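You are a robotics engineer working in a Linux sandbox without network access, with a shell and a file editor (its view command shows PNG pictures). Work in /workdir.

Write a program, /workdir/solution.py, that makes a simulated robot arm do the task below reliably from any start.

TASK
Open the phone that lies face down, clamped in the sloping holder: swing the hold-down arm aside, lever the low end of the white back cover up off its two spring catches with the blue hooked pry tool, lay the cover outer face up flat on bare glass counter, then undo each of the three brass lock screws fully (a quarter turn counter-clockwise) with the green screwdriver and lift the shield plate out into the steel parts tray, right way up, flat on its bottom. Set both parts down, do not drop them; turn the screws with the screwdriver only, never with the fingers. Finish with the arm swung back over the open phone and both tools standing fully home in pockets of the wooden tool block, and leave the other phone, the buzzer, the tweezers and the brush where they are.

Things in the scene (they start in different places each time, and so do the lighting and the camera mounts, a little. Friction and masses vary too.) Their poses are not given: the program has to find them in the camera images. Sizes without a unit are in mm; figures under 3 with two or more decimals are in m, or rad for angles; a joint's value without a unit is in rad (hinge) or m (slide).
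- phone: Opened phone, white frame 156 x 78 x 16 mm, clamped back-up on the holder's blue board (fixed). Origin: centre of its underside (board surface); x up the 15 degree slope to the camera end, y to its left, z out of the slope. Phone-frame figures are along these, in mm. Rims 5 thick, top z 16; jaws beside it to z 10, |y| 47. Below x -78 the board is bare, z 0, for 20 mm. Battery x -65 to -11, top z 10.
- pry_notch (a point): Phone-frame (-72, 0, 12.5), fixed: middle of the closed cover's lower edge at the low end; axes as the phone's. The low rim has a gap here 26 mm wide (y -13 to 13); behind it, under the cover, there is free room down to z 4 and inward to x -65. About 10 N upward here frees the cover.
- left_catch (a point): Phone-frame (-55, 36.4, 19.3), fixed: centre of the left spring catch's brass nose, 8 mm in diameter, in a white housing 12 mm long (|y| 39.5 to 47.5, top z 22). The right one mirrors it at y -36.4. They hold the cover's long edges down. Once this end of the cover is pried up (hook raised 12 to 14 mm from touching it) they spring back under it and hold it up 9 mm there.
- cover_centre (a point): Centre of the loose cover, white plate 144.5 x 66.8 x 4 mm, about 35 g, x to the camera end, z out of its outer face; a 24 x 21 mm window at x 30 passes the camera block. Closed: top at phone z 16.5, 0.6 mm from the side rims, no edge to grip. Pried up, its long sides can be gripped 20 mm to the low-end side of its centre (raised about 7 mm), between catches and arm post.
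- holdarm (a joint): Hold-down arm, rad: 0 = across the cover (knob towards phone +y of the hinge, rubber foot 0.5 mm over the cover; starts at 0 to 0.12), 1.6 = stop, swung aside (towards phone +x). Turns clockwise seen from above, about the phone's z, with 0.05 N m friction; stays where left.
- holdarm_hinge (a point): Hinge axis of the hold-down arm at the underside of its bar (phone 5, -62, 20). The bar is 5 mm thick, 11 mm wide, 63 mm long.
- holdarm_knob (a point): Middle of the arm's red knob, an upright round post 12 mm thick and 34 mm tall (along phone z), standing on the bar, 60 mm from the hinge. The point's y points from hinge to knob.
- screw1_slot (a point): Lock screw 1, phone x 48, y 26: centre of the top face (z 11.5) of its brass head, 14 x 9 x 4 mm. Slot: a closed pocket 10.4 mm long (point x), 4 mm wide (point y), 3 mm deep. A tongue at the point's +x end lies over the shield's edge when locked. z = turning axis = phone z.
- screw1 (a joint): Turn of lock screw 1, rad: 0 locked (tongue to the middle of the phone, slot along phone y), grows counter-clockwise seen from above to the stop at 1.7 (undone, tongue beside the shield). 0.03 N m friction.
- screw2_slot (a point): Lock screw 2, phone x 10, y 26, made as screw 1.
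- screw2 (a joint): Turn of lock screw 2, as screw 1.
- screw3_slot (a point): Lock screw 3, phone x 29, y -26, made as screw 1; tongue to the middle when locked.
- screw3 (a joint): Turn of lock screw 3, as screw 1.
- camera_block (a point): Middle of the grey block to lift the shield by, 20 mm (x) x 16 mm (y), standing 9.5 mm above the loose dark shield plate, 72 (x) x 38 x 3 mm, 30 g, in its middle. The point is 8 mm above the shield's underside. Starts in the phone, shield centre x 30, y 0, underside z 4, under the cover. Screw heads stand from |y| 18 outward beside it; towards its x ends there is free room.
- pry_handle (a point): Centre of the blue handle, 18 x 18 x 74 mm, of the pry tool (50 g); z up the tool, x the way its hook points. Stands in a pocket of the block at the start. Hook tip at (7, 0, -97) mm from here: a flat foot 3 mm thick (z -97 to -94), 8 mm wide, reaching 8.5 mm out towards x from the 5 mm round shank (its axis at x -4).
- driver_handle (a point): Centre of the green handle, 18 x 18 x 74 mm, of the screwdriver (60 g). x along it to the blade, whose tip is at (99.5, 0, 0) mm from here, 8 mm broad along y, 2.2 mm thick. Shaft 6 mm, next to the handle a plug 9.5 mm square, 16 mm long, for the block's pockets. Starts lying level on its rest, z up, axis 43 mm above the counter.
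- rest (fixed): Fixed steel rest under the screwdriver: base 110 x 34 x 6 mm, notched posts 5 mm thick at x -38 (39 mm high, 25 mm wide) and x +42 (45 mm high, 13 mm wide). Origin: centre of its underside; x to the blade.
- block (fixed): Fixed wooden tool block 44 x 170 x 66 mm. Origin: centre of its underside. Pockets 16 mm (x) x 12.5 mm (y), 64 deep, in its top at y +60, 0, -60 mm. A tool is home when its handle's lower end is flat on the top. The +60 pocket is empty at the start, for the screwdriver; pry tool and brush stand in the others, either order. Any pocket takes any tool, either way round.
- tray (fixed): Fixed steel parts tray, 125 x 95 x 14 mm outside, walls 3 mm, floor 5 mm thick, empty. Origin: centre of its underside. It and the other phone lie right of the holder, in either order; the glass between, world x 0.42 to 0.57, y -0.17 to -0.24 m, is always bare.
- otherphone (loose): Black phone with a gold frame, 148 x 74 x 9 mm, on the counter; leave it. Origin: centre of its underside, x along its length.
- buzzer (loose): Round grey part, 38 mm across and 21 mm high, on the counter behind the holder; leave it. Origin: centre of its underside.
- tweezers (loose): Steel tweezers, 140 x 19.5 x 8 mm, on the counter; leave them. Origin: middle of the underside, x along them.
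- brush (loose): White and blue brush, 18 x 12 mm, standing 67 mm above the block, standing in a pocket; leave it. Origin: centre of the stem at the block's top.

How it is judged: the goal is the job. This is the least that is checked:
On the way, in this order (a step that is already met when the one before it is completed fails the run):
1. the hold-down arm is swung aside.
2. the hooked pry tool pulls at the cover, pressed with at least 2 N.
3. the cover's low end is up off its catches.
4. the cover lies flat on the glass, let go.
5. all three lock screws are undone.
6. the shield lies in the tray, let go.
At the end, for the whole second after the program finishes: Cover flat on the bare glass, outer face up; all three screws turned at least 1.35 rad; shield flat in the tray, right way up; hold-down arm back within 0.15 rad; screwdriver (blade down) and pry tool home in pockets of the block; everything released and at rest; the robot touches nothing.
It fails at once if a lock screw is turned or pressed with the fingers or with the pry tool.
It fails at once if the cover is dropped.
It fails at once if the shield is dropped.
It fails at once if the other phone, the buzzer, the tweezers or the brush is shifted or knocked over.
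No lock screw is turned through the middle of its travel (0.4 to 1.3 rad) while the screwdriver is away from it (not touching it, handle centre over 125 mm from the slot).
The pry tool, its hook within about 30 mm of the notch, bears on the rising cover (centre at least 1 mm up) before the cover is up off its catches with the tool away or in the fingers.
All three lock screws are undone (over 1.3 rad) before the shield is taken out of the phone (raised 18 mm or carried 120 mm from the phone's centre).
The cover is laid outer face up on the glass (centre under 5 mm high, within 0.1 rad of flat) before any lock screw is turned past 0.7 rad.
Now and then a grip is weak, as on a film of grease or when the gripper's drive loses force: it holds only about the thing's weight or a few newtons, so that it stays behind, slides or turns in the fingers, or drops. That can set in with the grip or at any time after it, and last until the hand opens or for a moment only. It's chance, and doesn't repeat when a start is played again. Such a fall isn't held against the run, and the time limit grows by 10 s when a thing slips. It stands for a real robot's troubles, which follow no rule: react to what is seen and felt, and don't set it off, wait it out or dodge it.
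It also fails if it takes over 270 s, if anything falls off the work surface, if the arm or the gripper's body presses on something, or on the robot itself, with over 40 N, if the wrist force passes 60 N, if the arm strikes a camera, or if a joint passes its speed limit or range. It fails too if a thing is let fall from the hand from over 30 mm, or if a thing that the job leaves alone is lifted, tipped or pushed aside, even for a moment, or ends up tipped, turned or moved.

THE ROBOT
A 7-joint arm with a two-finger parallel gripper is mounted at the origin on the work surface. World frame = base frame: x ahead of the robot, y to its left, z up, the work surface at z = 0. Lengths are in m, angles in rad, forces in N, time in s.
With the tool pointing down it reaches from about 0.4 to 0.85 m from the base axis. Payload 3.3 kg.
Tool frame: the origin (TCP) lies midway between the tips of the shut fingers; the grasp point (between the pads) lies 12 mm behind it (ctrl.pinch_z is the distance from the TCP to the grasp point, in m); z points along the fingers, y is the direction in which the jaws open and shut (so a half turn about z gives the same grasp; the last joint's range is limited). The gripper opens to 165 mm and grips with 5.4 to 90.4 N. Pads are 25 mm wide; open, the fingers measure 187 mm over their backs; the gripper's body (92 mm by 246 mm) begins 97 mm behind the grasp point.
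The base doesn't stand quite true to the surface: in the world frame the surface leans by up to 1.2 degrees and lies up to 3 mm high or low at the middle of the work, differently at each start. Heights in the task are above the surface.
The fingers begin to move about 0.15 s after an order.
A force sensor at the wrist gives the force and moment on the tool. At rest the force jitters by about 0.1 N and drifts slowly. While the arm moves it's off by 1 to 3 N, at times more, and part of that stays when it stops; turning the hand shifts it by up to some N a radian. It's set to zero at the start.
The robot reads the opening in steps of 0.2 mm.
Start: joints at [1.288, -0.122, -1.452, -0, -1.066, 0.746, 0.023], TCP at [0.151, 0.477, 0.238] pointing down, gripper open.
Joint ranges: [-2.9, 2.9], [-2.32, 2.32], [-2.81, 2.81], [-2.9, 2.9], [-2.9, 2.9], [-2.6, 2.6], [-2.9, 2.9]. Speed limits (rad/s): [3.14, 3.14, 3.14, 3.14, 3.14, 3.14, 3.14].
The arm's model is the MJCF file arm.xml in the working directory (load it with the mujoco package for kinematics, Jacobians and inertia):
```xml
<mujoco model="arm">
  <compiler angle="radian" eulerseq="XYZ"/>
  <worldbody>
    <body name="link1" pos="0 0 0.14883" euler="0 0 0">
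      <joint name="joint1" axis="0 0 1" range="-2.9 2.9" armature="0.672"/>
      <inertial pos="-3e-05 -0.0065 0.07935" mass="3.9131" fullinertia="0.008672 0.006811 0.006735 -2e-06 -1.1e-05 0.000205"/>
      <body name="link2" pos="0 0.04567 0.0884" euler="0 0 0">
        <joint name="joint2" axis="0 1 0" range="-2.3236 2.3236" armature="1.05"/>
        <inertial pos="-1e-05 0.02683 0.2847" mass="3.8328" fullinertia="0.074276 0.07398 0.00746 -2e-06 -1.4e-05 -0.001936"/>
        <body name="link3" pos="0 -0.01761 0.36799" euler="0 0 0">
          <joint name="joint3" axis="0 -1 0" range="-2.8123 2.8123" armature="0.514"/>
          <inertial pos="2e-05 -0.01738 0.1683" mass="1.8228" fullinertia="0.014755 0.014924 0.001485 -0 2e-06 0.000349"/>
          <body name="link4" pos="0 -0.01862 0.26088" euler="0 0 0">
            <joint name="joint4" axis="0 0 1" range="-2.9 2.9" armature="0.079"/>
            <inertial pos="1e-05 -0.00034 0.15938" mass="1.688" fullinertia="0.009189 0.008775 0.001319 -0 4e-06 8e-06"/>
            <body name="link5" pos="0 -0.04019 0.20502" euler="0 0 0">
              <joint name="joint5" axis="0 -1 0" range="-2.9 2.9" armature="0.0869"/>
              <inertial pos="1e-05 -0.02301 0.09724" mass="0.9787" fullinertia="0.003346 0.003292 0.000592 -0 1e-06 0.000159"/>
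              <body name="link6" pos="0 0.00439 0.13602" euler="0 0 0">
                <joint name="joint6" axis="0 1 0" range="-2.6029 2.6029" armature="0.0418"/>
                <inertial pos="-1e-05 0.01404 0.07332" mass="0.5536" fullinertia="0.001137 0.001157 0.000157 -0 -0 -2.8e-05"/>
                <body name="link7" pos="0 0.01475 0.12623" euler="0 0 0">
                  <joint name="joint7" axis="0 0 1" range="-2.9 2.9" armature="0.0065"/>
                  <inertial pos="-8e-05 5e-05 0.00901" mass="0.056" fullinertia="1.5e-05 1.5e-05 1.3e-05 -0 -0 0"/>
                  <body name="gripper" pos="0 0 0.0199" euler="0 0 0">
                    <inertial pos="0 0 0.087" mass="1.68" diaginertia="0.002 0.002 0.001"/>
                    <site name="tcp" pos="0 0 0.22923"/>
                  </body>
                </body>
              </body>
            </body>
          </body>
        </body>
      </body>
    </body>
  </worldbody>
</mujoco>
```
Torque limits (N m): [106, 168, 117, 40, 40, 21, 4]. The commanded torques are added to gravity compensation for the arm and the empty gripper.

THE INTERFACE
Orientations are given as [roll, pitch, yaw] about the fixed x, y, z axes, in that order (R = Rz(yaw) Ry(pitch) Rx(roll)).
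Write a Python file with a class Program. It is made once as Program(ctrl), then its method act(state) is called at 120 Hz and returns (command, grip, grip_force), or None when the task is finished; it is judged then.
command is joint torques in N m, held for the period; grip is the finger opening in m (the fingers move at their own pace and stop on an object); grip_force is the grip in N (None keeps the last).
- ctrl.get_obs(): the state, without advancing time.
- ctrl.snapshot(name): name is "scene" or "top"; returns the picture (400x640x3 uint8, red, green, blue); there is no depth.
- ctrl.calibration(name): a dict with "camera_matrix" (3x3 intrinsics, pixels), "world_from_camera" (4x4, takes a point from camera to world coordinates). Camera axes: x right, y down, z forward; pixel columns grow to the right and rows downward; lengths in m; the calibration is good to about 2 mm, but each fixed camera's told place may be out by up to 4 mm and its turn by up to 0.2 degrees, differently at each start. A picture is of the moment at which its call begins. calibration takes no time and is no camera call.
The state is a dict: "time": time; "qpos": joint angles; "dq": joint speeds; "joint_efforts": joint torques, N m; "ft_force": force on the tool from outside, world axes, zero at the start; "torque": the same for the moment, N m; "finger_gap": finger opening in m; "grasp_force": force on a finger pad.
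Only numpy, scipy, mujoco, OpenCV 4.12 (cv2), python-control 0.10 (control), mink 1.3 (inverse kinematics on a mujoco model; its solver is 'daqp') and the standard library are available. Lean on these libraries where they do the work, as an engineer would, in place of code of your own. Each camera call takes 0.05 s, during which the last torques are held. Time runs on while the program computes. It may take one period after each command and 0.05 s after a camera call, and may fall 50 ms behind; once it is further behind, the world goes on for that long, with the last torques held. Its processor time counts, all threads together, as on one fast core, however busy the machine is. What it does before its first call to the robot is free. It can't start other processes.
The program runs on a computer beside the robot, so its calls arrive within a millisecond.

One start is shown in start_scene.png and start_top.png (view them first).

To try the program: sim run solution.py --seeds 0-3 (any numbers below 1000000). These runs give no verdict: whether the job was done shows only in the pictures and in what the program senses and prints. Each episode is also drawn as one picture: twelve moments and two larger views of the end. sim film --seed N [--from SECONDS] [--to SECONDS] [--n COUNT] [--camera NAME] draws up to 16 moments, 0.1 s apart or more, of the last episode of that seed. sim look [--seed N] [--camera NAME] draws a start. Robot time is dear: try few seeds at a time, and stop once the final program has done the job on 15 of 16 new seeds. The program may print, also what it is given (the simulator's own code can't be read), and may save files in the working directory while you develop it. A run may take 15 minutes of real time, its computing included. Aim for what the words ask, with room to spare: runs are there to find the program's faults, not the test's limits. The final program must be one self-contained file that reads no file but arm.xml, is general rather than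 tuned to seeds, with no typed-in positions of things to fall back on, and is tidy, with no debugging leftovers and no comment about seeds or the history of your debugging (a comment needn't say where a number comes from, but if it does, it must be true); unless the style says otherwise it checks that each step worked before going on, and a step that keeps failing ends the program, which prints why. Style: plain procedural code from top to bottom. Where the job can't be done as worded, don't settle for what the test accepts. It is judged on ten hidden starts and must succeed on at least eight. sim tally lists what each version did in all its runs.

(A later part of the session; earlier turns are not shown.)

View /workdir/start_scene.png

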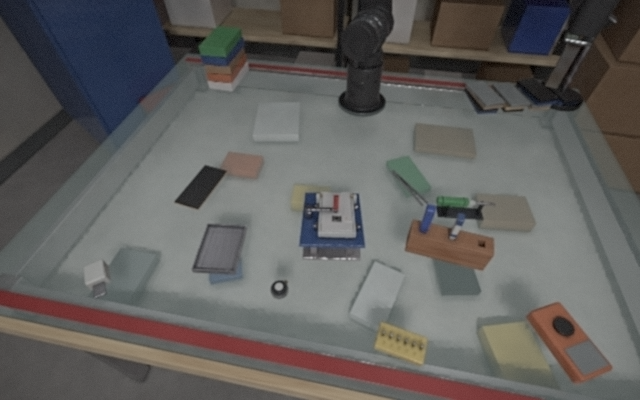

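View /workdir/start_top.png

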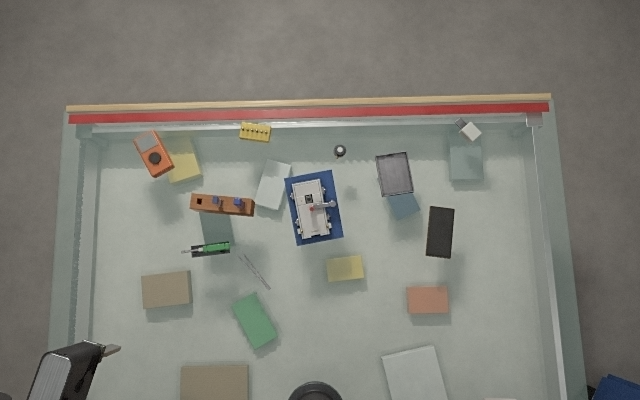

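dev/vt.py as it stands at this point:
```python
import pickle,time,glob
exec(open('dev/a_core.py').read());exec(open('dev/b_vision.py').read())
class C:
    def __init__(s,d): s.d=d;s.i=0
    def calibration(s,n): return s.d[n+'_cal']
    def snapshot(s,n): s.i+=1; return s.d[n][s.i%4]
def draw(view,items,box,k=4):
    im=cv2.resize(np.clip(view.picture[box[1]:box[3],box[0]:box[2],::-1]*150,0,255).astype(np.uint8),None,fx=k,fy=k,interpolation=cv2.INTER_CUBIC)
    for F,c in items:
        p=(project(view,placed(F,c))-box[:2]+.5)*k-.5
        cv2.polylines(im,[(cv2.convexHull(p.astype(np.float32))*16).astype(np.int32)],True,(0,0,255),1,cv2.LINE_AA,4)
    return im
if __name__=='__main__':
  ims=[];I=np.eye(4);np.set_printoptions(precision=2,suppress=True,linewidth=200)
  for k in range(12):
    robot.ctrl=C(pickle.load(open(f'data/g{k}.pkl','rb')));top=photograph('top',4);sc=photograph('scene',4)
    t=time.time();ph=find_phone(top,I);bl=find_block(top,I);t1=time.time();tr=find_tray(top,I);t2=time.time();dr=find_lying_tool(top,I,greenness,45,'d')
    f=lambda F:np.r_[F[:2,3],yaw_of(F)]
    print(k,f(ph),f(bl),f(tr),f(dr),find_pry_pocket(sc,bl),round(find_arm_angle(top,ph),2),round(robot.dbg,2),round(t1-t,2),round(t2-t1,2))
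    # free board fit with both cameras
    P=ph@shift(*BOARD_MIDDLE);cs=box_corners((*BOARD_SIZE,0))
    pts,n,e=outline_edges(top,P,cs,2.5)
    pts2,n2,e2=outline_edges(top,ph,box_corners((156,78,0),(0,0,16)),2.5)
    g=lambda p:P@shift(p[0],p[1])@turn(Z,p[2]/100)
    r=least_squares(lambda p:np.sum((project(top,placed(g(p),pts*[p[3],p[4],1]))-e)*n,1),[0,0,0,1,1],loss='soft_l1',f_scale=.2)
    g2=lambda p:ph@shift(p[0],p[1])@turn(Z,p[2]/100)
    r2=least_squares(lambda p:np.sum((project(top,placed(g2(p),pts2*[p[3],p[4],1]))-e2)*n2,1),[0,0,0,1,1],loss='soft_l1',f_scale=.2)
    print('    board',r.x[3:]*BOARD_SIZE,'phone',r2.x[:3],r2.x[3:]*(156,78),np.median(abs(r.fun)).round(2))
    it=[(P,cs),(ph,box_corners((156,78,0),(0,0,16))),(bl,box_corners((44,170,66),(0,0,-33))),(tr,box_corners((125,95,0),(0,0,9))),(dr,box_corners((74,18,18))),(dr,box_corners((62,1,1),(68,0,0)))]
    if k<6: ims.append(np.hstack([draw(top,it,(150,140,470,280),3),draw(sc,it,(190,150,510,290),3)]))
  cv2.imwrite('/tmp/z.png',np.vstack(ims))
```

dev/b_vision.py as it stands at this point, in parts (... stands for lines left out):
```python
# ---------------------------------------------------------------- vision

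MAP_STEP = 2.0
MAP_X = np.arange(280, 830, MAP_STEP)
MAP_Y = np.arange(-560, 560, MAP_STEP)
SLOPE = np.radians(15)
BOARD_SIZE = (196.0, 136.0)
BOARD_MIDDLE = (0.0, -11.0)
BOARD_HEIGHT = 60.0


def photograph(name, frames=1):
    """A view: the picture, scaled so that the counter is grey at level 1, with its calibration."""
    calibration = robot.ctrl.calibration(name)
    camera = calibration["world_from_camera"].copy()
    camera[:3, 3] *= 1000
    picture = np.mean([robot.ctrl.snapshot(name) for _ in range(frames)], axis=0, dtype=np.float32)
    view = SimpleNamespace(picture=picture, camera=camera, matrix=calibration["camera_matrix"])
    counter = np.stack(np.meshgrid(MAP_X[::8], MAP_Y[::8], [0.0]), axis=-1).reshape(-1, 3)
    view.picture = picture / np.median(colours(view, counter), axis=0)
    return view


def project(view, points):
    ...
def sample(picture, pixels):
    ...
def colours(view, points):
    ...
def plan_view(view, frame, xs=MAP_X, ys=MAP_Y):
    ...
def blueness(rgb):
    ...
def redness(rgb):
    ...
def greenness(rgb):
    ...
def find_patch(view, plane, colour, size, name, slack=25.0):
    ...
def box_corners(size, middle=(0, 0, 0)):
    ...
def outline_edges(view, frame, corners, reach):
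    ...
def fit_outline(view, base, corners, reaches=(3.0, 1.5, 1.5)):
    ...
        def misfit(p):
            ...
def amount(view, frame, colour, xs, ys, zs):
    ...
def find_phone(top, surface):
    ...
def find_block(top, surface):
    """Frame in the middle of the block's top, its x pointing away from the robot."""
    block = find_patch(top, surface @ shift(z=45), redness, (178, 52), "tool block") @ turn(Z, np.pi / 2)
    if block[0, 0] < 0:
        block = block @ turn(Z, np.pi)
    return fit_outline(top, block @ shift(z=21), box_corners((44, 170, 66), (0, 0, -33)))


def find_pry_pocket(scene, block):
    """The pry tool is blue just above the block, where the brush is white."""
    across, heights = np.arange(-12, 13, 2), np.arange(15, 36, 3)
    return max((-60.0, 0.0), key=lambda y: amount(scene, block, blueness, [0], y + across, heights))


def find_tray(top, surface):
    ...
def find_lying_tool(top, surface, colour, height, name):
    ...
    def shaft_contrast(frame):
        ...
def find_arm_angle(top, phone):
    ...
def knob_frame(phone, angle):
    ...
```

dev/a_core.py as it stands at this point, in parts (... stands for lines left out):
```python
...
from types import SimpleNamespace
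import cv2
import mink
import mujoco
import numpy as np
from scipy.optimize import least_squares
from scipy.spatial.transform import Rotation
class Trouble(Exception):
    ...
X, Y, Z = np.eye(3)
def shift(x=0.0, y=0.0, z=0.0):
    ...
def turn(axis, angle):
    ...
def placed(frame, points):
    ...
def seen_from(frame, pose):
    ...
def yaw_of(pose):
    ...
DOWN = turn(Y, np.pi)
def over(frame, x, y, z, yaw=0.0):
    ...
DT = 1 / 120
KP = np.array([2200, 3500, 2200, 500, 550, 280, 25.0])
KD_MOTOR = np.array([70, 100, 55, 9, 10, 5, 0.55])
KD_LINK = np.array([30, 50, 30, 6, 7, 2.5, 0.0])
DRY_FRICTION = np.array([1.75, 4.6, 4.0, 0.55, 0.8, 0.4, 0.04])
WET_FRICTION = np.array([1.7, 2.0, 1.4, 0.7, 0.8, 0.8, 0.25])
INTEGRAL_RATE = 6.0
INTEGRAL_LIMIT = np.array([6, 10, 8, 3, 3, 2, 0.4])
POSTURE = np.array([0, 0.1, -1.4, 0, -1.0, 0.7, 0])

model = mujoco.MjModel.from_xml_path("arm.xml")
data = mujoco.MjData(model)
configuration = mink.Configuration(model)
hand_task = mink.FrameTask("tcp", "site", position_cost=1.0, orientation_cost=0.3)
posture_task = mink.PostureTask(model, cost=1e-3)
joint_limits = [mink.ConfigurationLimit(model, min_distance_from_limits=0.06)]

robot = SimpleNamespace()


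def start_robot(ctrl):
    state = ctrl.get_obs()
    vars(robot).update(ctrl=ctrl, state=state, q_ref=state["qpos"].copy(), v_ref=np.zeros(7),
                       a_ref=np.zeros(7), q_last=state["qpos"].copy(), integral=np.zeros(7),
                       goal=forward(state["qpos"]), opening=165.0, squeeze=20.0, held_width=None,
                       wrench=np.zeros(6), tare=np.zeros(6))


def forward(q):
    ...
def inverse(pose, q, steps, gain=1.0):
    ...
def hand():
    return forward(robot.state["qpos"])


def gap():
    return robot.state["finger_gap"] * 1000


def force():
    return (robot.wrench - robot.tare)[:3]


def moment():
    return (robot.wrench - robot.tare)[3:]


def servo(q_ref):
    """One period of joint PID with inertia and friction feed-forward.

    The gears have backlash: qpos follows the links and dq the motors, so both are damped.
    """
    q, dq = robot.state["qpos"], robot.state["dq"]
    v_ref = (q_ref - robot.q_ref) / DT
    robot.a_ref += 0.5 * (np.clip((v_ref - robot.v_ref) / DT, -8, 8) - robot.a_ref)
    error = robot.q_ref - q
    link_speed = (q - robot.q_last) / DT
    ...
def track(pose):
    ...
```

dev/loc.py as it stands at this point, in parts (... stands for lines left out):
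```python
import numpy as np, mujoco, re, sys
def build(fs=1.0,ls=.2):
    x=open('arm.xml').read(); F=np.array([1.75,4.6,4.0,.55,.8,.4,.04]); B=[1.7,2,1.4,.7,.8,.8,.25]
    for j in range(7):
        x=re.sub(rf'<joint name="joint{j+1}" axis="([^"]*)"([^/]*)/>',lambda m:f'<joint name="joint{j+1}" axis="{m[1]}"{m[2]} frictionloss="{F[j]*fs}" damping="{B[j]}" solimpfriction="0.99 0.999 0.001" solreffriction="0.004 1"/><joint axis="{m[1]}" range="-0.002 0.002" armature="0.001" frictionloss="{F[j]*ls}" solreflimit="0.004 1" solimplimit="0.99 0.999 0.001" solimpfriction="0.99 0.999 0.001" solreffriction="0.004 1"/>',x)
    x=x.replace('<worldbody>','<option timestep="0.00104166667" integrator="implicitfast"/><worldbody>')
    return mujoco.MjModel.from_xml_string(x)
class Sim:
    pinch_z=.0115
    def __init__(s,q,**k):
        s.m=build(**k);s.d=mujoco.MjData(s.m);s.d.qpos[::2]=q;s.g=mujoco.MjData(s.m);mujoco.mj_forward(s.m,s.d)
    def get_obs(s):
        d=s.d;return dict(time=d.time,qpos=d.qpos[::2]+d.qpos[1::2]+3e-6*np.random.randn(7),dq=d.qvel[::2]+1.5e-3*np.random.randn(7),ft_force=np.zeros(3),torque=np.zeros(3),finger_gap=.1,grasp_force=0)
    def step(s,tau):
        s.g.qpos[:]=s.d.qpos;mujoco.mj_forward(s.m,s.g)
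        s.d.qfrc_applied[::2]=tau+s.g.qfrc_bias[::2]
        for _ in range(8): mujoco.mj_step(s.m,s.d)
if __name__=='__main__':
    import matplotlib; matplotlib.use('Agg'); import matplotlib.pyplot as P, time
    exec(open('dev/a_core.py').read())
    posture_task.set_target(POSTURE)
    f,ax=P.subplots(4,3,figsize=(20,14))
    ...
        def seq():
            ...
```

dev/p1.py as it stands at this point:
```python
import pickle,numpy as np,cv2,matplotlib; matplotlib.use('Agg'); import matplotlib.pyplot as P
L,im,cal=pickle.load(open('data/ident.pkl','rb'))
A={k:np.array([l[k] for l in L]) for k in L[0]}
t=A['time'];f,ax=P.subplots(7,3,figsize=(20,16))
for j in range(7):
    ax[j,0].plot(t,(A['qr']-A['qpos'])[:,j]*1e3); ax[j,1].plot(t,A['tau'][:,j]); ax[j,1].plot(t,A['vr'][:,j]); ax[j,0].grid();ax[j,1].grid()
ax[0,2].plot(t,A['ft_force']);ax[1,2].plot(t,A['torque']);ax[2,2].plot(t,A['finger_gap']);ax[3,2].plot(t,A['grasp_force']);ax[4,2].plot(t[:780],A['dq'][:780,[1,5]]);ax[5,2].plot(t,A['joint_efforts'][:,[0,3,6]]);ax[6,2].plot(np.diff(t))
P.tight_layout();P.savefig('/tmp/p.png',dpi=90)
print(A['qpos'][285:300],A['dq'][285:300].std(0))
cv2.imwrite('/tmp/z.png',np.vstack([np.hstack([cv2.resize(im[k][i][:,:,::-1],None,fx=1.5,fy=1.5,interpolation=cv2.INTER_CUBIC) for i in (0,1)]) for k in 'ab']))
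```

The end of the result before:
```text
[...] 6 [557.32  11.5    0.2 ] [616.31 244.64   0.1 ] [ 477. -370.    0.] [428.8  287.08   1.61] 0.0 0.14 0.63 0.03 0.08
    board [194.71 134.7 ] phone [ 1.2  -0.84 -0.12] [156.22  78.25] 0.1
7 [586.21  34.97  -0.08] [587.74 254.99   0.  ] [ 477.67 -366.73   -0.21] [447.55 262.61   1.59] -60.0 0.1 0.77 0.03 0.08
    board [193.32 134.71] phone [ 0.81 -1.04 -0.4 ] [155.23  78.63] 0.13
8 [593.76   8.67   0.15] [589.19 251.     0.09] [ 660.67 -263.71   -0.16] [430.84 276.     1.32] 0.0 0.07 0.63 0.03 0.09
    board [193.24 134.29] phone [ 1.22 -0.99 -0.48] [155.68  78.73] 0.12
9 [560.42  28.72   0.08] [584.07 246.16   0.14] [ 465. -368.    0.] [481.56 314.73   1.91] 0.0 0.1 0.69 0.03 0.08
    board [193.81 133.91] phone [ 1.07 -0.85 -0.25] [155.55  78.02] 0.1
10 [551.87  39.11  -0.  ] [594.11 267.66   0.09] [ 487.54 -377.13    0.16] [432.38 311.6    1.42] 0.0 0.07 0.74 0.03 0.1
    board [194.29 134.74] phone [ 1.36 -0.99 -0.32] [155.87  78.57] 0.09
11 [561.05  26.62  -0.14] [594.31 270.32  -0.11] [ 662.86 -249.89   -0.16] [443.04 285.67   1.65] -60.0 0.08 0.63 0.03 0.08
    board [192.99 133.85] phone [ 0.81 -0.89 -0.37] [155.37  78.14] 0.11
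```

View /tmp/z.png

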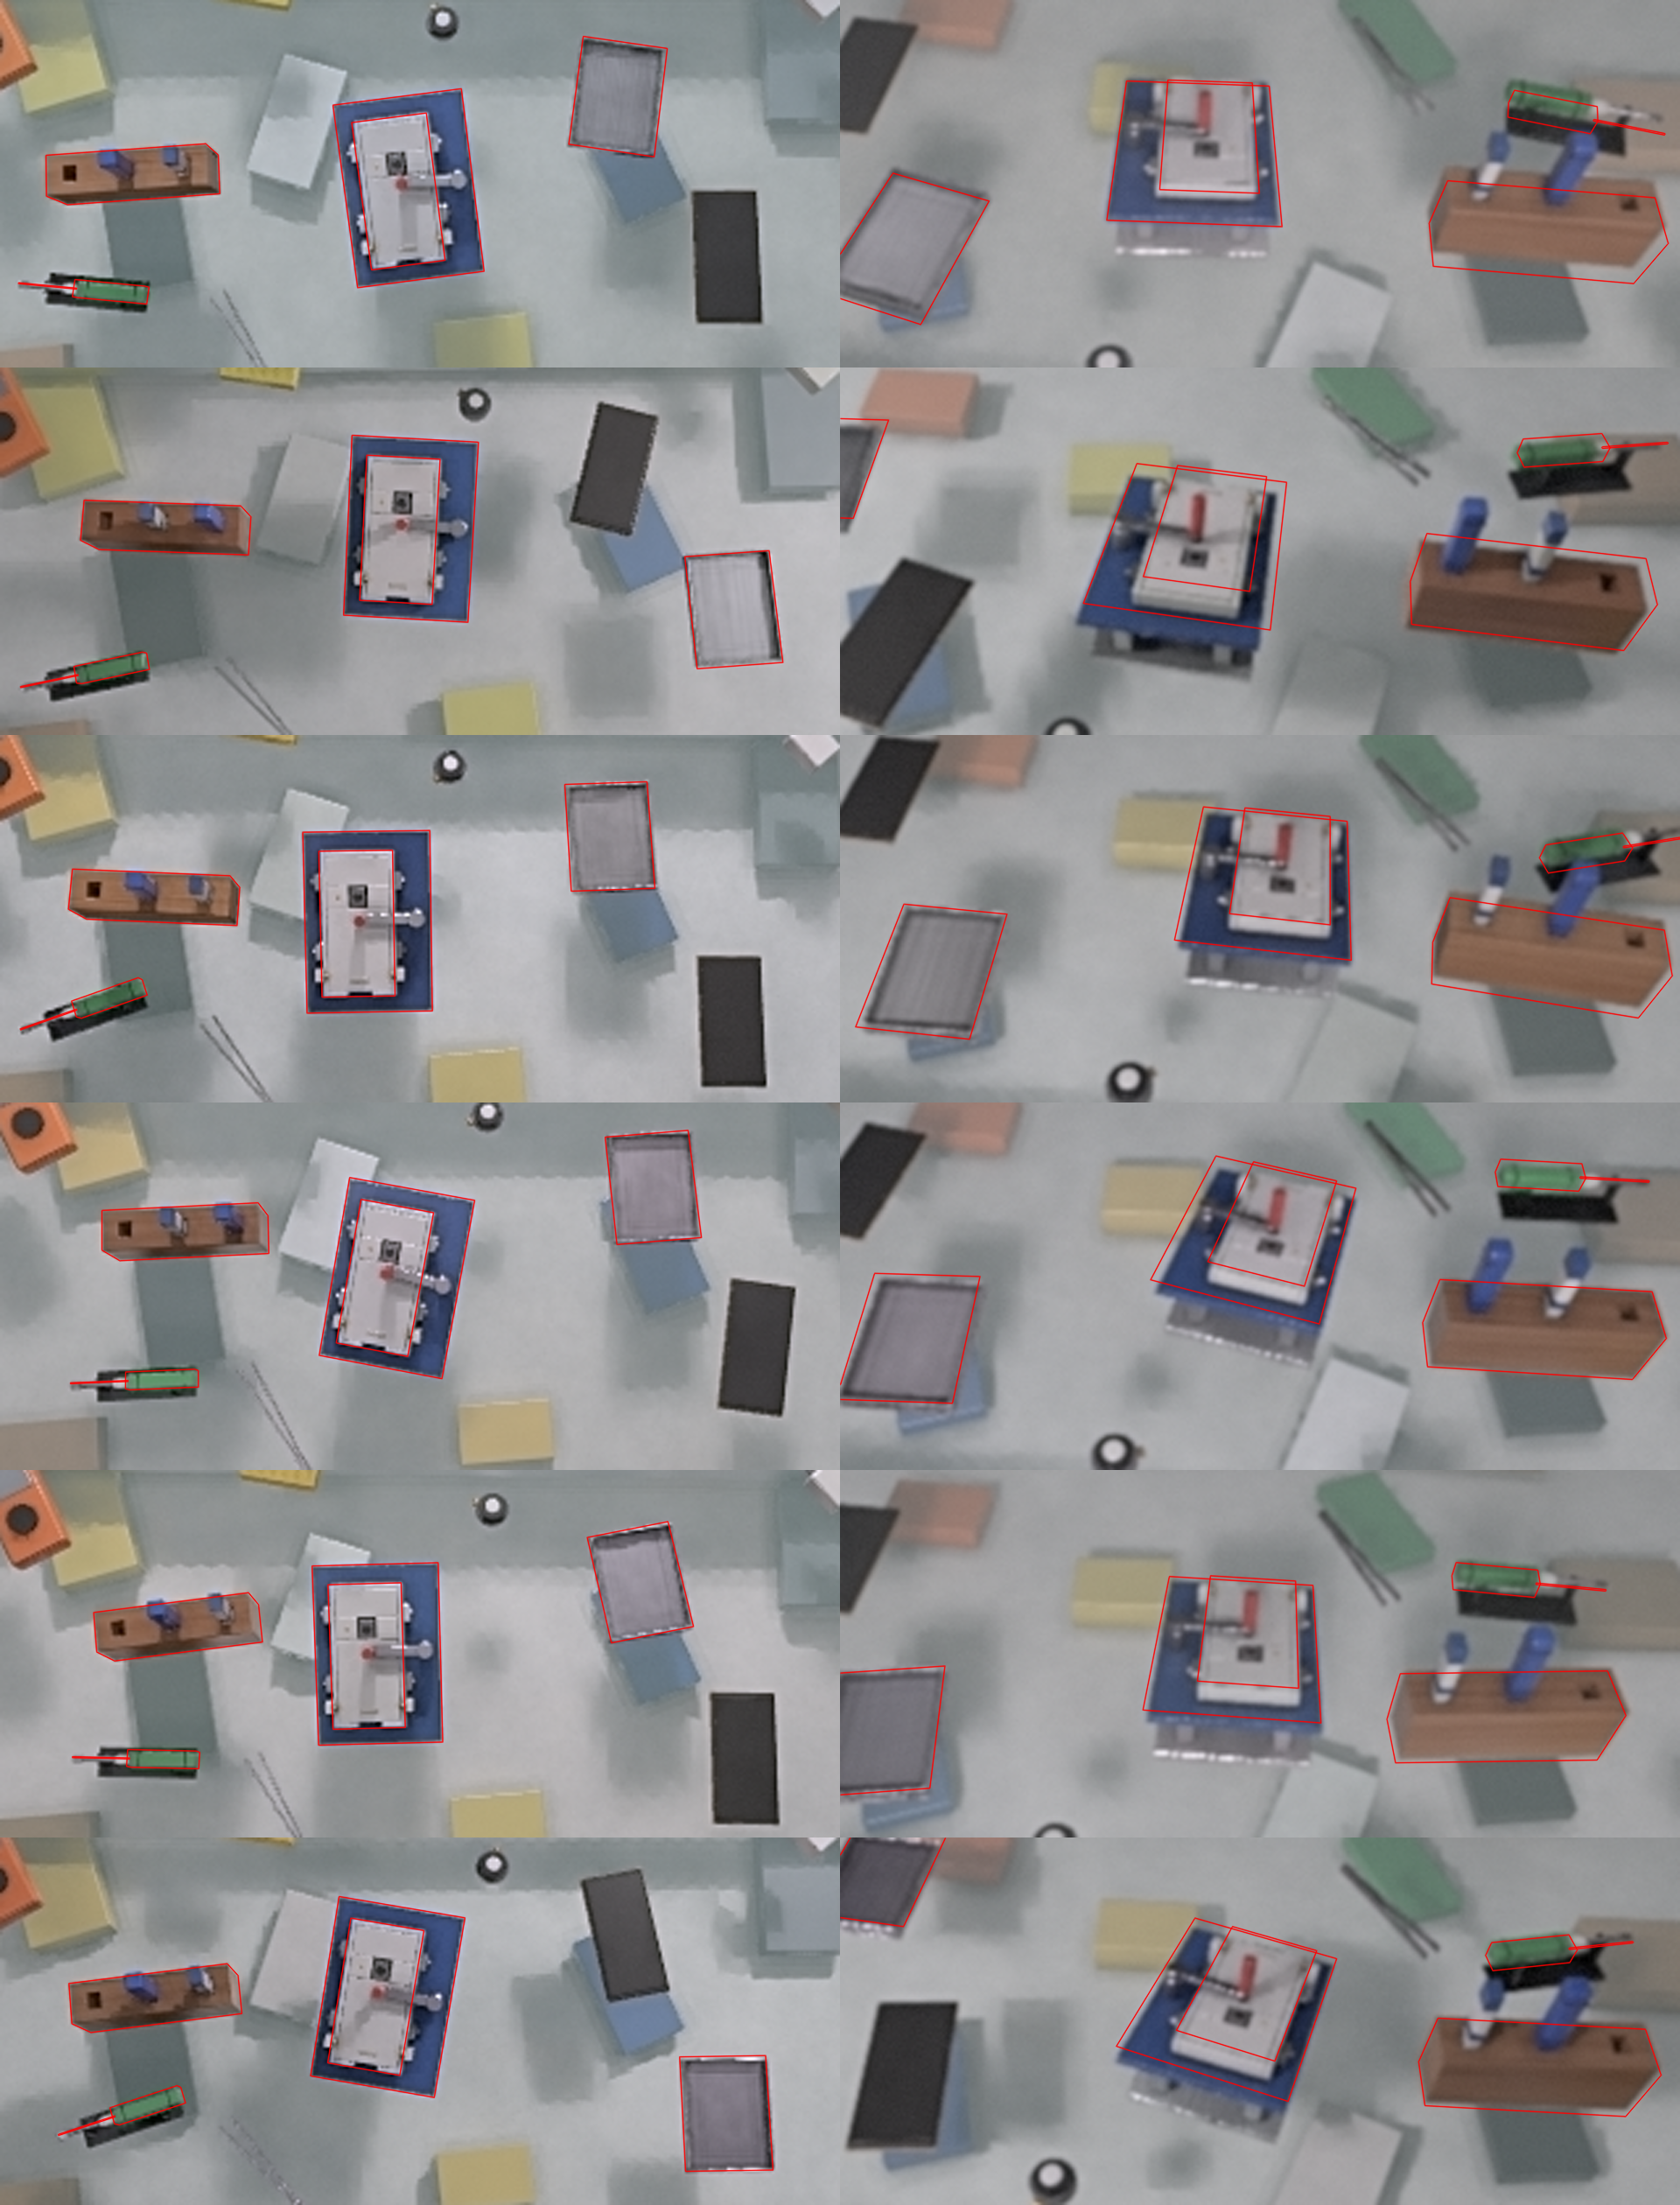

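```bash
cd /workdir; cat > dev/ik1.py <<'E'
exec(open('dev/a_core.py').read())
np.set_printoptions(precision=2,suppress=True,linewidth=200)
for post in ([0,.1,-1.4,0,-1,.7,0],[0,.2,-1.7,0,-.6,.0,0]):
  posture_task.set_target(np.array(post));print(post)
  for (x,y,yaw) in [(590,325,0),(570,345,-.15),(615,305,.15),(570,305,.15),(615,345,-.15)]:
   for tilt in (1.57,):
    B=shift(x,y,66)@turn(Z,yaw)
    q=inverse(over(B,0,0,170),np.array(post,float),200,.3);q0=q.copy();mx=0
    for a in np.linspace(0,tilt,100):
        qn=inverse(B@shift(0,0,170)@turn(Y,-a)@DOWN,q,2);mx=max(mx,abs(qn-q).max());q=qn
    qa=q.copy()
    for z in np.linspace(170,37,100): q=inverse(B@shift(0,0,z)@turn(Y,-tilt)@DOWN,q,3)
    forward(q);print(qa,q,round(mx*100,1),(data.xpos[[3,5,6]]*1000).round().ravel())
E
python dev/ik1.py
```

```text
[0, 0.1, -1.4, 0, -1, 0.7, 0]
[ 1.17 -0.15 -2.49 -1.86 -0.73  0.56  2.39] [ 1.15  0.25 -2.45 -1.95 -0.7   0.69  2.73] 2.7 [ 11.  94. 594. 110. 308. 191. 215. 339. 109.]
[ 1.32  0.06 -2.29 -1.64 -0.86  0.64  2.35] [ 1.3   0.38 -2.25 -1.68 -0.77  0.74  2.63] 2.1 [ 10. 139. 579.  95. 388. 193. 201. 414. 111.]
[ 0.9  -0.34 -2.65 -2.19 -0.57  0.44  2.5 ] [ 0.86  0.11 -2.59 -2.38 -0.52  0.72  2.84] 4.0 [  4.  48. 603. 144. 225. 195. 242. 263. 108.]
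[ 1.05 -0.46 -2.73 -2.04 -0.58  0.49  2.39] [ 1.05  0.09 -2.66 -2.21 -0.68  0.64  2.83] 3.4 [ -9.  41. 604.  92. 226. 187. 197. 263. 108.]
[ 1.21  0.11 -2.24 -1.72 -0.83  0.59  2.36] [ 1.19  0.41 -2.21 -1.77 -0.76  0.7   2.63] 2.3 [ 29. 148. 574. 137. 391. 189. 246. 414. 111.]
[0, 0.2, -1.7, 0, -0.6, 0.0, 0]
[ 1.19 -0.13 -2.49 -1.85 -0.79  0.52  2.4 ] [ 1.17  0.27 -2.44 -1.94 -0.77  0.64  2.74] 2.7 [ 12. 101. 592. 105. 311. 185. 215. 339. 109.]
[ 1.33  0.08 -2.27 -1.63 -0.93  0.58  2.36] [ 1.32  0.41 -2.24 -1.66 -0.86  0.66  2.64] 2.2 [ 10. 147. 575.  89. 394. 186. 201. 414. 110.]
[ 0.91 -0.33 -2.65 -2.19 -0.6   0.41  2.5 ] [ 0.86  0.11 -2.59 -2.38 -0.52  0.72  2.84] 3.9 [  4.  48. 603. 144. 225. 195. 242. 263. 108.]
[ 1.06 -0.45 -2.73 -2.04 -0.62  0.46  2.39] [ 1.06  0.1  -2.66 -2.2  -0.73  0.61  2.83] 3.3 [ -6.  46. 603.  90. 227. 184. 197. 263. 108.]
[ 1.22  0.13 -2.23 -1.71 -0.89  0.54  2.37] [ 1.21  0.44 -2.19 -1.76 -0.84  0.62  2.64] 2.3 [ 29. 156. 570. 132. 397. 182. 246. 414. 110.]
```

```bash
cd /workdir; python - <<'E'
s=open('dev/b_vision.py').read()
s=s.replace('BOARD_MIDDLE = (0.0, -11.0)','BOARD_MIDDLE = (0.0, -10.0)').replace('BOARD_HEIGHT = 60.0','BOARD_HEIGHT = 54.0')
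s=s.replace('''    view.picture = picture / np''','''    view.camera[:3, 3] += scene.camera_error[name]
    view.picture = picture / np''').replace('def find_pry_pocket(scene, block)','def find_pry_pocket(side, block)').replace('amount(scene,','amount(side,')
s=s.replace('''

def photograph''','''
scene = SimpleNamespace()


def photograph''')
open('dev/b_vision.py','w').write(s)
s=open('dev/a_core.py').read()
s=s.replace('''def force():
    return (robot.wrench - robot.tare)[:3]


def moment():
    return (robot.wrench - robot.tare)[3:]
''','''def moment():
    return (robot.wrench - robot.tare)[3:]


def force():
    """Force at the tip of the hand or tool. Its sideways part is taken from the quieter moment reading."""
    lever = robot.goal[:3, :3] @ (robot.tip + WRIST_TO_TCP * Z) / 1000
    return (lever * (lever @ (robot.wrench - robot.tare)[:3]) + np.cross(moment(), lever)) / (lever @ lever)
''').replace('POSTURE = np','WRIST_TO_TCP = 229.2\nFORCE_LIMIT = 28.0\nPOSTURE = np').replace('wrench=np.zeros(6),','tip=np.zeros(3), wrench=np.zeros(6),')
s=s.replace('''joint_limits = [''','''posture_task.set_target(POSTURE)
joint_limits = [''')
open('dev/a_core.py','w').write(s)
E
cat > dev/c_motion.py <<'E'


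# ---------------------------------------------------------------- motions

FINGER_HALF = (12.5, 11.0)
LEVEL_POSTURE = np.array([1.15, 0.0, -2.45, -1.9, -0.7, 0.6, 2.5])


def ease(duration):
    """Minimum-jerk progress from 0 to 1, one value per period."""
    u = np.linspace(0, 1, max(int(duration / DT), 2) + 1)[1:]
    return u ** 3 * (10 - 15 * u + 6 * u * u)


def watch():
    if np.linalg.norm(robot.wrench[:3]) > FORCE_LIMIT:
        raise Trouble("the hand ran into something")


def wait(duration):
    for _ in range(round(duration / DT)):
        yield from track(robot.goal)


def zero_force():
    total = np.zeros(6)
    yield from wait(0.08)
    for _ in range(10):
        yield from track(robot.goal)
        total += robot.wrench
    robot.tare = total / 10


def move(pose, pace=1.0):
    """Straight move of the hand."""
    start = robot.goal
    step = pose[:3, 3] - start[:3, 3]
    twist = Rotation.from_matrix(pose[:3, :3] @ start[:3, :3].T).as_rotvec()
    duration = max(0.2, 0.07 * np.linalg.norm(step) ** 0.5, 1.0 * np.linalg.norm(twist) ** 0.5)
    for u in ease(duration / pace):
        yield from track(shift(*start[:3, 3] + u * step) @ turn(twist, u) @ shift(*-start[:3, 3]) @ start)
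        watch()


def nudge(step, pace=1.0):
    yield from move(shift(*step) @ robot.goal, pace)


def travel(pose, height):
    """Goes up to a height, across in joint space, and down to a pose."""
    if robot.goal[2, 3] < height - 5:
        yield from nudge(Z * (height - robot.goal[2, 3]))
    above = shift(z=max(height - pose[2, 3], 0)) @ pose
    if pose[2, 2] > -0.5:
        guess = LEVEL_POSTURE
    else:
        guess = POSTURE.copy()
        guess[0] = np.arctan2(pose[1, 3], pose[0, 3])
        guess[6] = np.clip((guess[0] - yaw_of(pose @ DOWN) + np.pi) % (2 * np.pi) - np.pi, -2.8, 2.8)
    start, end = robot.q_ref, inverse(above, guess, 25, 0.7)
    if np.abs(forward(end) - above).max() > 0.5:
        raise Trouble("a pose is out of reach")
    distance = np.linalg.norm(above[:3, 3] - robot.goal[:3, 3])
    for u in ease(max(0.3, 0.062 * distance ** 0.5, 0.95 * np.abs(end - start).max())):
        q = start + u * (end - start)
        robot.goal = forward(q)
        yield from servo(q)
        watch()
    if above[2, 3] > pose[2, 3]:
        yield from move(pose)


def touch(direction, reach, speed=15.0, threshold=2.5):
    """Creeps along a direction until something pushes back. Returns the hand's pose then, or None."""
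    yield from zero_force()
    start, gone, velocity = robot.goal, 0.0, 0.0
    while gone < reach:
        velocity = min(speed, velocity + 120 * DT)
        gone += velocity * DT
        yield from track(shift(*direction * gone) @ start)
        watch()
        if -force() @ direction > threshold:
            contact = hand()
            lag = (robot.goal - contact)[:3, 3] @ direction
            yield from nudge(-direction * max(lag, 0), pace=3.0)
            return contact
    return None


def probe(direction, reach, name, **options):
    contact = yield from touch(direction, reach, **options)
    if contact is None:
        raise Trouble(f"did not feel the {name}")
    return contact


def set_fingers(opening):
    """Moves the fingers and waits until they stand still."""
    robot.opening = opening
    yield from wait(0.25)
    while True:
        before = gap()
        yield from wait(0.08)
        if abs(gap() - before) < 0.1:
            return
E
cat > dev/d_survey.py <<'E'


# ---------------------------------------------------------------- survey

GLASS_MIDDLE = (495.0, -205.0)
CLEAR_HEIGHT = 165.0


def surface_through(points):
    """Frame of the counter, with the world's x and y, through three points on it."""
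    slope_x, slope_y, height = np.linalg.solve(np.c_[points[:, :2], np.ones(3)], points[:, 2])
    return shift(z=height) @ turn(Y, -slope_x) @ turn(X, slope_y)


def fitted_to(frame, contacts, expected):
    """Shifts a frame so that three contacts, along its x, y and z, come out where they are expected."""
    return frame @ shift(*[seen_from(frame, contacts[i])[i, 3] - expected[i] for i in range(3)])


def feel_block(block):
    """Touches the block's top, near side and end with the shut fingers."""
    x, y, z = block[:3, :3].T
    yield from travel(over(block, 0, 66, 18), 200)
    top = yield from probe(-z, 36, "top of the tool block")
    block = block @ shift(z=seen_from(block, top)[2, 3])
    yield from move(over(block, 0, 66, 5))
    yield from move(over(block, -47, 60, 5))
    yield from move(over(block, -47, 60, -8))
    side = yield from probe(x, 25, "side of the tool block")
    block = block @ shift(x=seen_from(block, side)[0, 3] + 22 + FINGER_HALF[0])
    yield from move(over(block, -42, 60, 6))
    yield from move(over(block, 0, 108, 6))
    yield from move(over(block, 0, 108, -8))
    end = yield from probe(-y, 25, "end of the tool block")
    yield from nudge(4 * y)
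    return side, end, top


def feel_glass():
    """Touches both ends of the strip of glass that is always bare."""
    points = []
    for along, height in ((58, CLEAR_HEIGHT), (-58, 0)):
        level = points[0][2] + 7 if points else 16
        yield from travel(over(np.eye(4), GLASS_MIDDLE[0] + along, GLASS_MIDDLE[1], level), max(height, level))
        points.append((yield from probe(-Z, 32, "glass"))[:3, 3])
    return points


def feel_phone(phone):
    """Touches the phone's cover, upper end and left side with the shut fingers."""
    x, y, z = phone[:3, :3].T
    yield from travel(over(phone, 56, 10, 36), 135)
    top = yield from probe(-z, 36, "phone's cover")
    phone = phone @ shift(z=seen_from(phone, top)[2, 3] - 16.5)
    yield from move(over(phone, 56, 10, 21))
    yield from move(over(phone, 98, 10, 21))
    yield from move(over(phone, 98, 10, 9))
    end = yield from probe(-x, 16, "phone's upper end")
    yield from move(over(phone, 96, 10, 24))
    yield from move(over(phone, 18, 57, 24))
    yield from move(over(phone, 18, 57, 11.5))
    side = yield from probe(-y, 16, "phone's side")
    yield from nudge(4 * y)
    return end, side, top


def survey():
    """Finds everything in the pictures, then measures the counter, the block and the phone by touch."""
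    scene.camera_error = {"top": np.zeros(3), "scene": np.zeros(3)}
    top, side = photograph("top", 3), photograph("scene")
    block = find_block(top, np.eye(4))
    robot.opening = 0.0
    block_contacts = yield from feel_block(block)
    glass = yield from feel_glass()
    yield from nudge(8 * Z)
    scene.surface = surface_through(np.array(glass + [block_contacts[2][:3, 3] - 66 * Z]))
    block = find_block(top, scene.surface)
    scene.block = fitted_to(block, block_contacts, (-22 - FINGER_HALF[0], 85 + FINGER_HALF[1], 0))
    scene.camera_error["top"] = (scene.block - block)[:3, 3]
    top.camera[:3, 3] += scene.camera_error["top"]
    phone = find_phone(top, scene.surface)
    scene.tray = find_tray(top, scene.surface)
    scene.pry_pocket = find_pry_pocket(side, scene.block)
    phone_contacts = yield from feel_phone(phone)
    scene.phone = fitted_to(phone, phone_contacts, (78 + FINGER_HALF[0], 39 + FINGER_HALF[1], 16.5))
    scene.arm_angle = find_arm_angle(top, scene.phone)
    dbg("survey", scene.surface[2], scene.camera_error["top"], seen_from(phone, scene.phone)[:3, 3], seen_from(scene.surface, scene.phone)[2, 3], scene.arm_angle, scene.pry_pocket)
E
cat > dev/z_main.py <<'E'


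class Program:
    def __init__(self, ctrl):
        start_robot(ctrl)
        self.commands = job()

    def act(self, state):
        robot.state = state
        return next(self.commands, None)
E
cat > dev/zz_log.py <<'E'

import pickle as _pk, os as _os, traceback as _tb
np.set_printoptions(precision=2,suppress=True,linewidth=200)
_L=[];_M=[];_I=[]
def dbg(*a):
    _M.append((robot.state['time'],a[0])); print(f"{robot.state['time']:.1f}",*[np.round(x,3) if isinstance(x,float) else x for x in a])
def snap(tag):
    _I.append((tag,robot.state['time'],photograph('top'),photograph('scene'),hand()))
_ph=photograph
def photograph(*a,**k):
    v=_ph(*a,**k); _I.append((a[0],robot.state['time'],v,hand())); return v
_P=Program
class Program(_P):
    def act(s,st):
        try: r=_P.act(s,st)
        except Exception: _tb.print_exc(); r=None
        if r is not None: _L.append(np.r_[st['time'],st['qpos'],st['ft_force'],st['torque'],st['finger_gap']*1e3,st['grasp_force'],robot.goal[:3,3],hand()[:3,3],r[0],force(),robot.q_ref])
        if r is None:
            c=robot.ctrl.calibration('top')['world_from_camera'][:3,3]
            n=f'data/run_{int(abs(c.sum())*1e6)%100000}.pkl'; print('log',n)
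            _pk.dump((np.array(_L),_M,_I,vars(scene)),open(n,'wb'))
        return r
E
cat > dev/t1.py <<'E'
def job():
    yield from survey()
    P=scene.phone;x,y,z=P[:3,:3].T
    for name,p,yaw,d in [('top -40',(-40,0,22),0,-z),('top -40 flip',(-40,0,22),1.57,-z),('left -12',(-14,55,11.5),0,-y),('left edge',(18,57,11.5),1.57,-y),('right',(-18,-54,11.5),0,y),('end back',(96,10,9),1.57,-x),('end back2',(96,10,9),-1.57,-x),('low',(-96,24,9),0,x)]:
        yield from travel(over(P,*p,yaw),145)
        c=yield from probe(d,12,name); dbg(name,seen_from(P,c)[:3,3]); yield from nudge(-3*d)
    B=scene.block;x,y,z=B[:3,:3].T
    for name,p,yaw,d in [('far',(42,60,-8),0,-x),('near -60',(-42,-60,-8),0,x),('end',(0,-103,-8),0,y)]:
        yield from travel(over(B,*p,yaw),170)
        c=yield from probe(d,14,name); dbg(name,seen_from(B,c)[:3,3]); yield from nudge(-3*d)
E
cat dev/{a_core,b_vision,c_motion,d_survey,t1,z_main,zz_log}.py > dev/try.py; sim run dev/try.py --seeds 1
```

```text
seed 1: ran (40.6 s, 0.14 s of it while the program computed)
  peaks (forces smoothed over 0.04 s; joint_speed as a share of its limit): {'wrist_N': 31.35, 'joint_speed': 0.66}
  printed:
    Traceback (most recent call last):
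      File "/workdir/dev/try.py", line 587, in act
        try: r=_P.act(s,st)
               ~~~~~~^^^^^^
      File "/workdir/dev/try.py", line 572, in act
        return next(self.commands, None)
      File "/workdir/dev/try.py", line 557, in job
        yield from travel(over(P,*p,yaw),145)
      File "/workdir/dev/try.py", line 430, in travel
        yield from move(pose)
      File "/workdir/dev/try.py", line 402, in move
        watch()
        ~~~~~^^
      File "/workdir/dev/try.py", line 377, in watch
        raise Trouble("the hand ran into something")
    program.Trouble: the hand ran into something
    23.3 survey [-0.02 -0.    1.    9.49] [ 3.24 -6.53 -0.05] [-0.16 -0.56 -2.18] 51.853 0.061 -60.0
    25.8 top -40 [-40.04  -0.65  16.49]
    29.4 top -40 flip [-40.    -0.29  16.48]
    33.1 left -12 [-13.99  49.96  11.52]
    36.7 left edge [18.01 51.79 11.39]
    log data/run_98661.pkl
seed 1 drawn, picture: /workdir/pics/film_15_1.png
1 run
```

```bash
cd /workdir; cat > dev/pl.py <<'E'
import sys,pickle,numpy as np,matplotlib; matplotlib.use('Agg'); import matplotlib.pyplot as P
L,M,I,S=pickle.load(open(f'data/run_{sys.argv[1]}.pkl','rb'))
a,b=(float(sys.argv[2]),float(sys.argv[3])) if len(sys.argv)>2 else (0,999)
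fr=S[sys.argv[4]] if len(sys.argv)>4 else np.eye(4)
L=L[(L[:,0]>a)&(L[:,0]<b)];t=L[:,0];R=fr[:3,:3]
f,ax=P.subplots(7,1,figsize=(18,15),sharex=True)
ax[0].plot(t,(L[:,19:22]-fr[:3,3])@R);ax[1].plot(t,(L[:,19:22]-L[:,16:19])@R);ax[2].plot(t,L[:,8:11]@R);ax[3].plot(t,L[:,29:32]@R);ax[4].plot(t,L[:,11:14]@R);ax[5].plot(t,L[:,14:16]);ax[6].plot(t,L[:,22:29])
for x,n in zip(ax,'pos err F Ftip M gap/grasp tau'.split()):
    x.grid();x.set_ylabel(n)
    for tm,l in M:
        if a<tm<b:x.axvline(tm,c='k',lw=.5); n=='pos' and x.text(tm,x.get_ylim()[1],l,rotation=30,size=8)
P.tight_layout();P.savefig('/tmp/p.png',dpi=95)
E
python dev/pl.py 98661
```

View /tmp/p.png

View /workdir/pics/film_15_1.png

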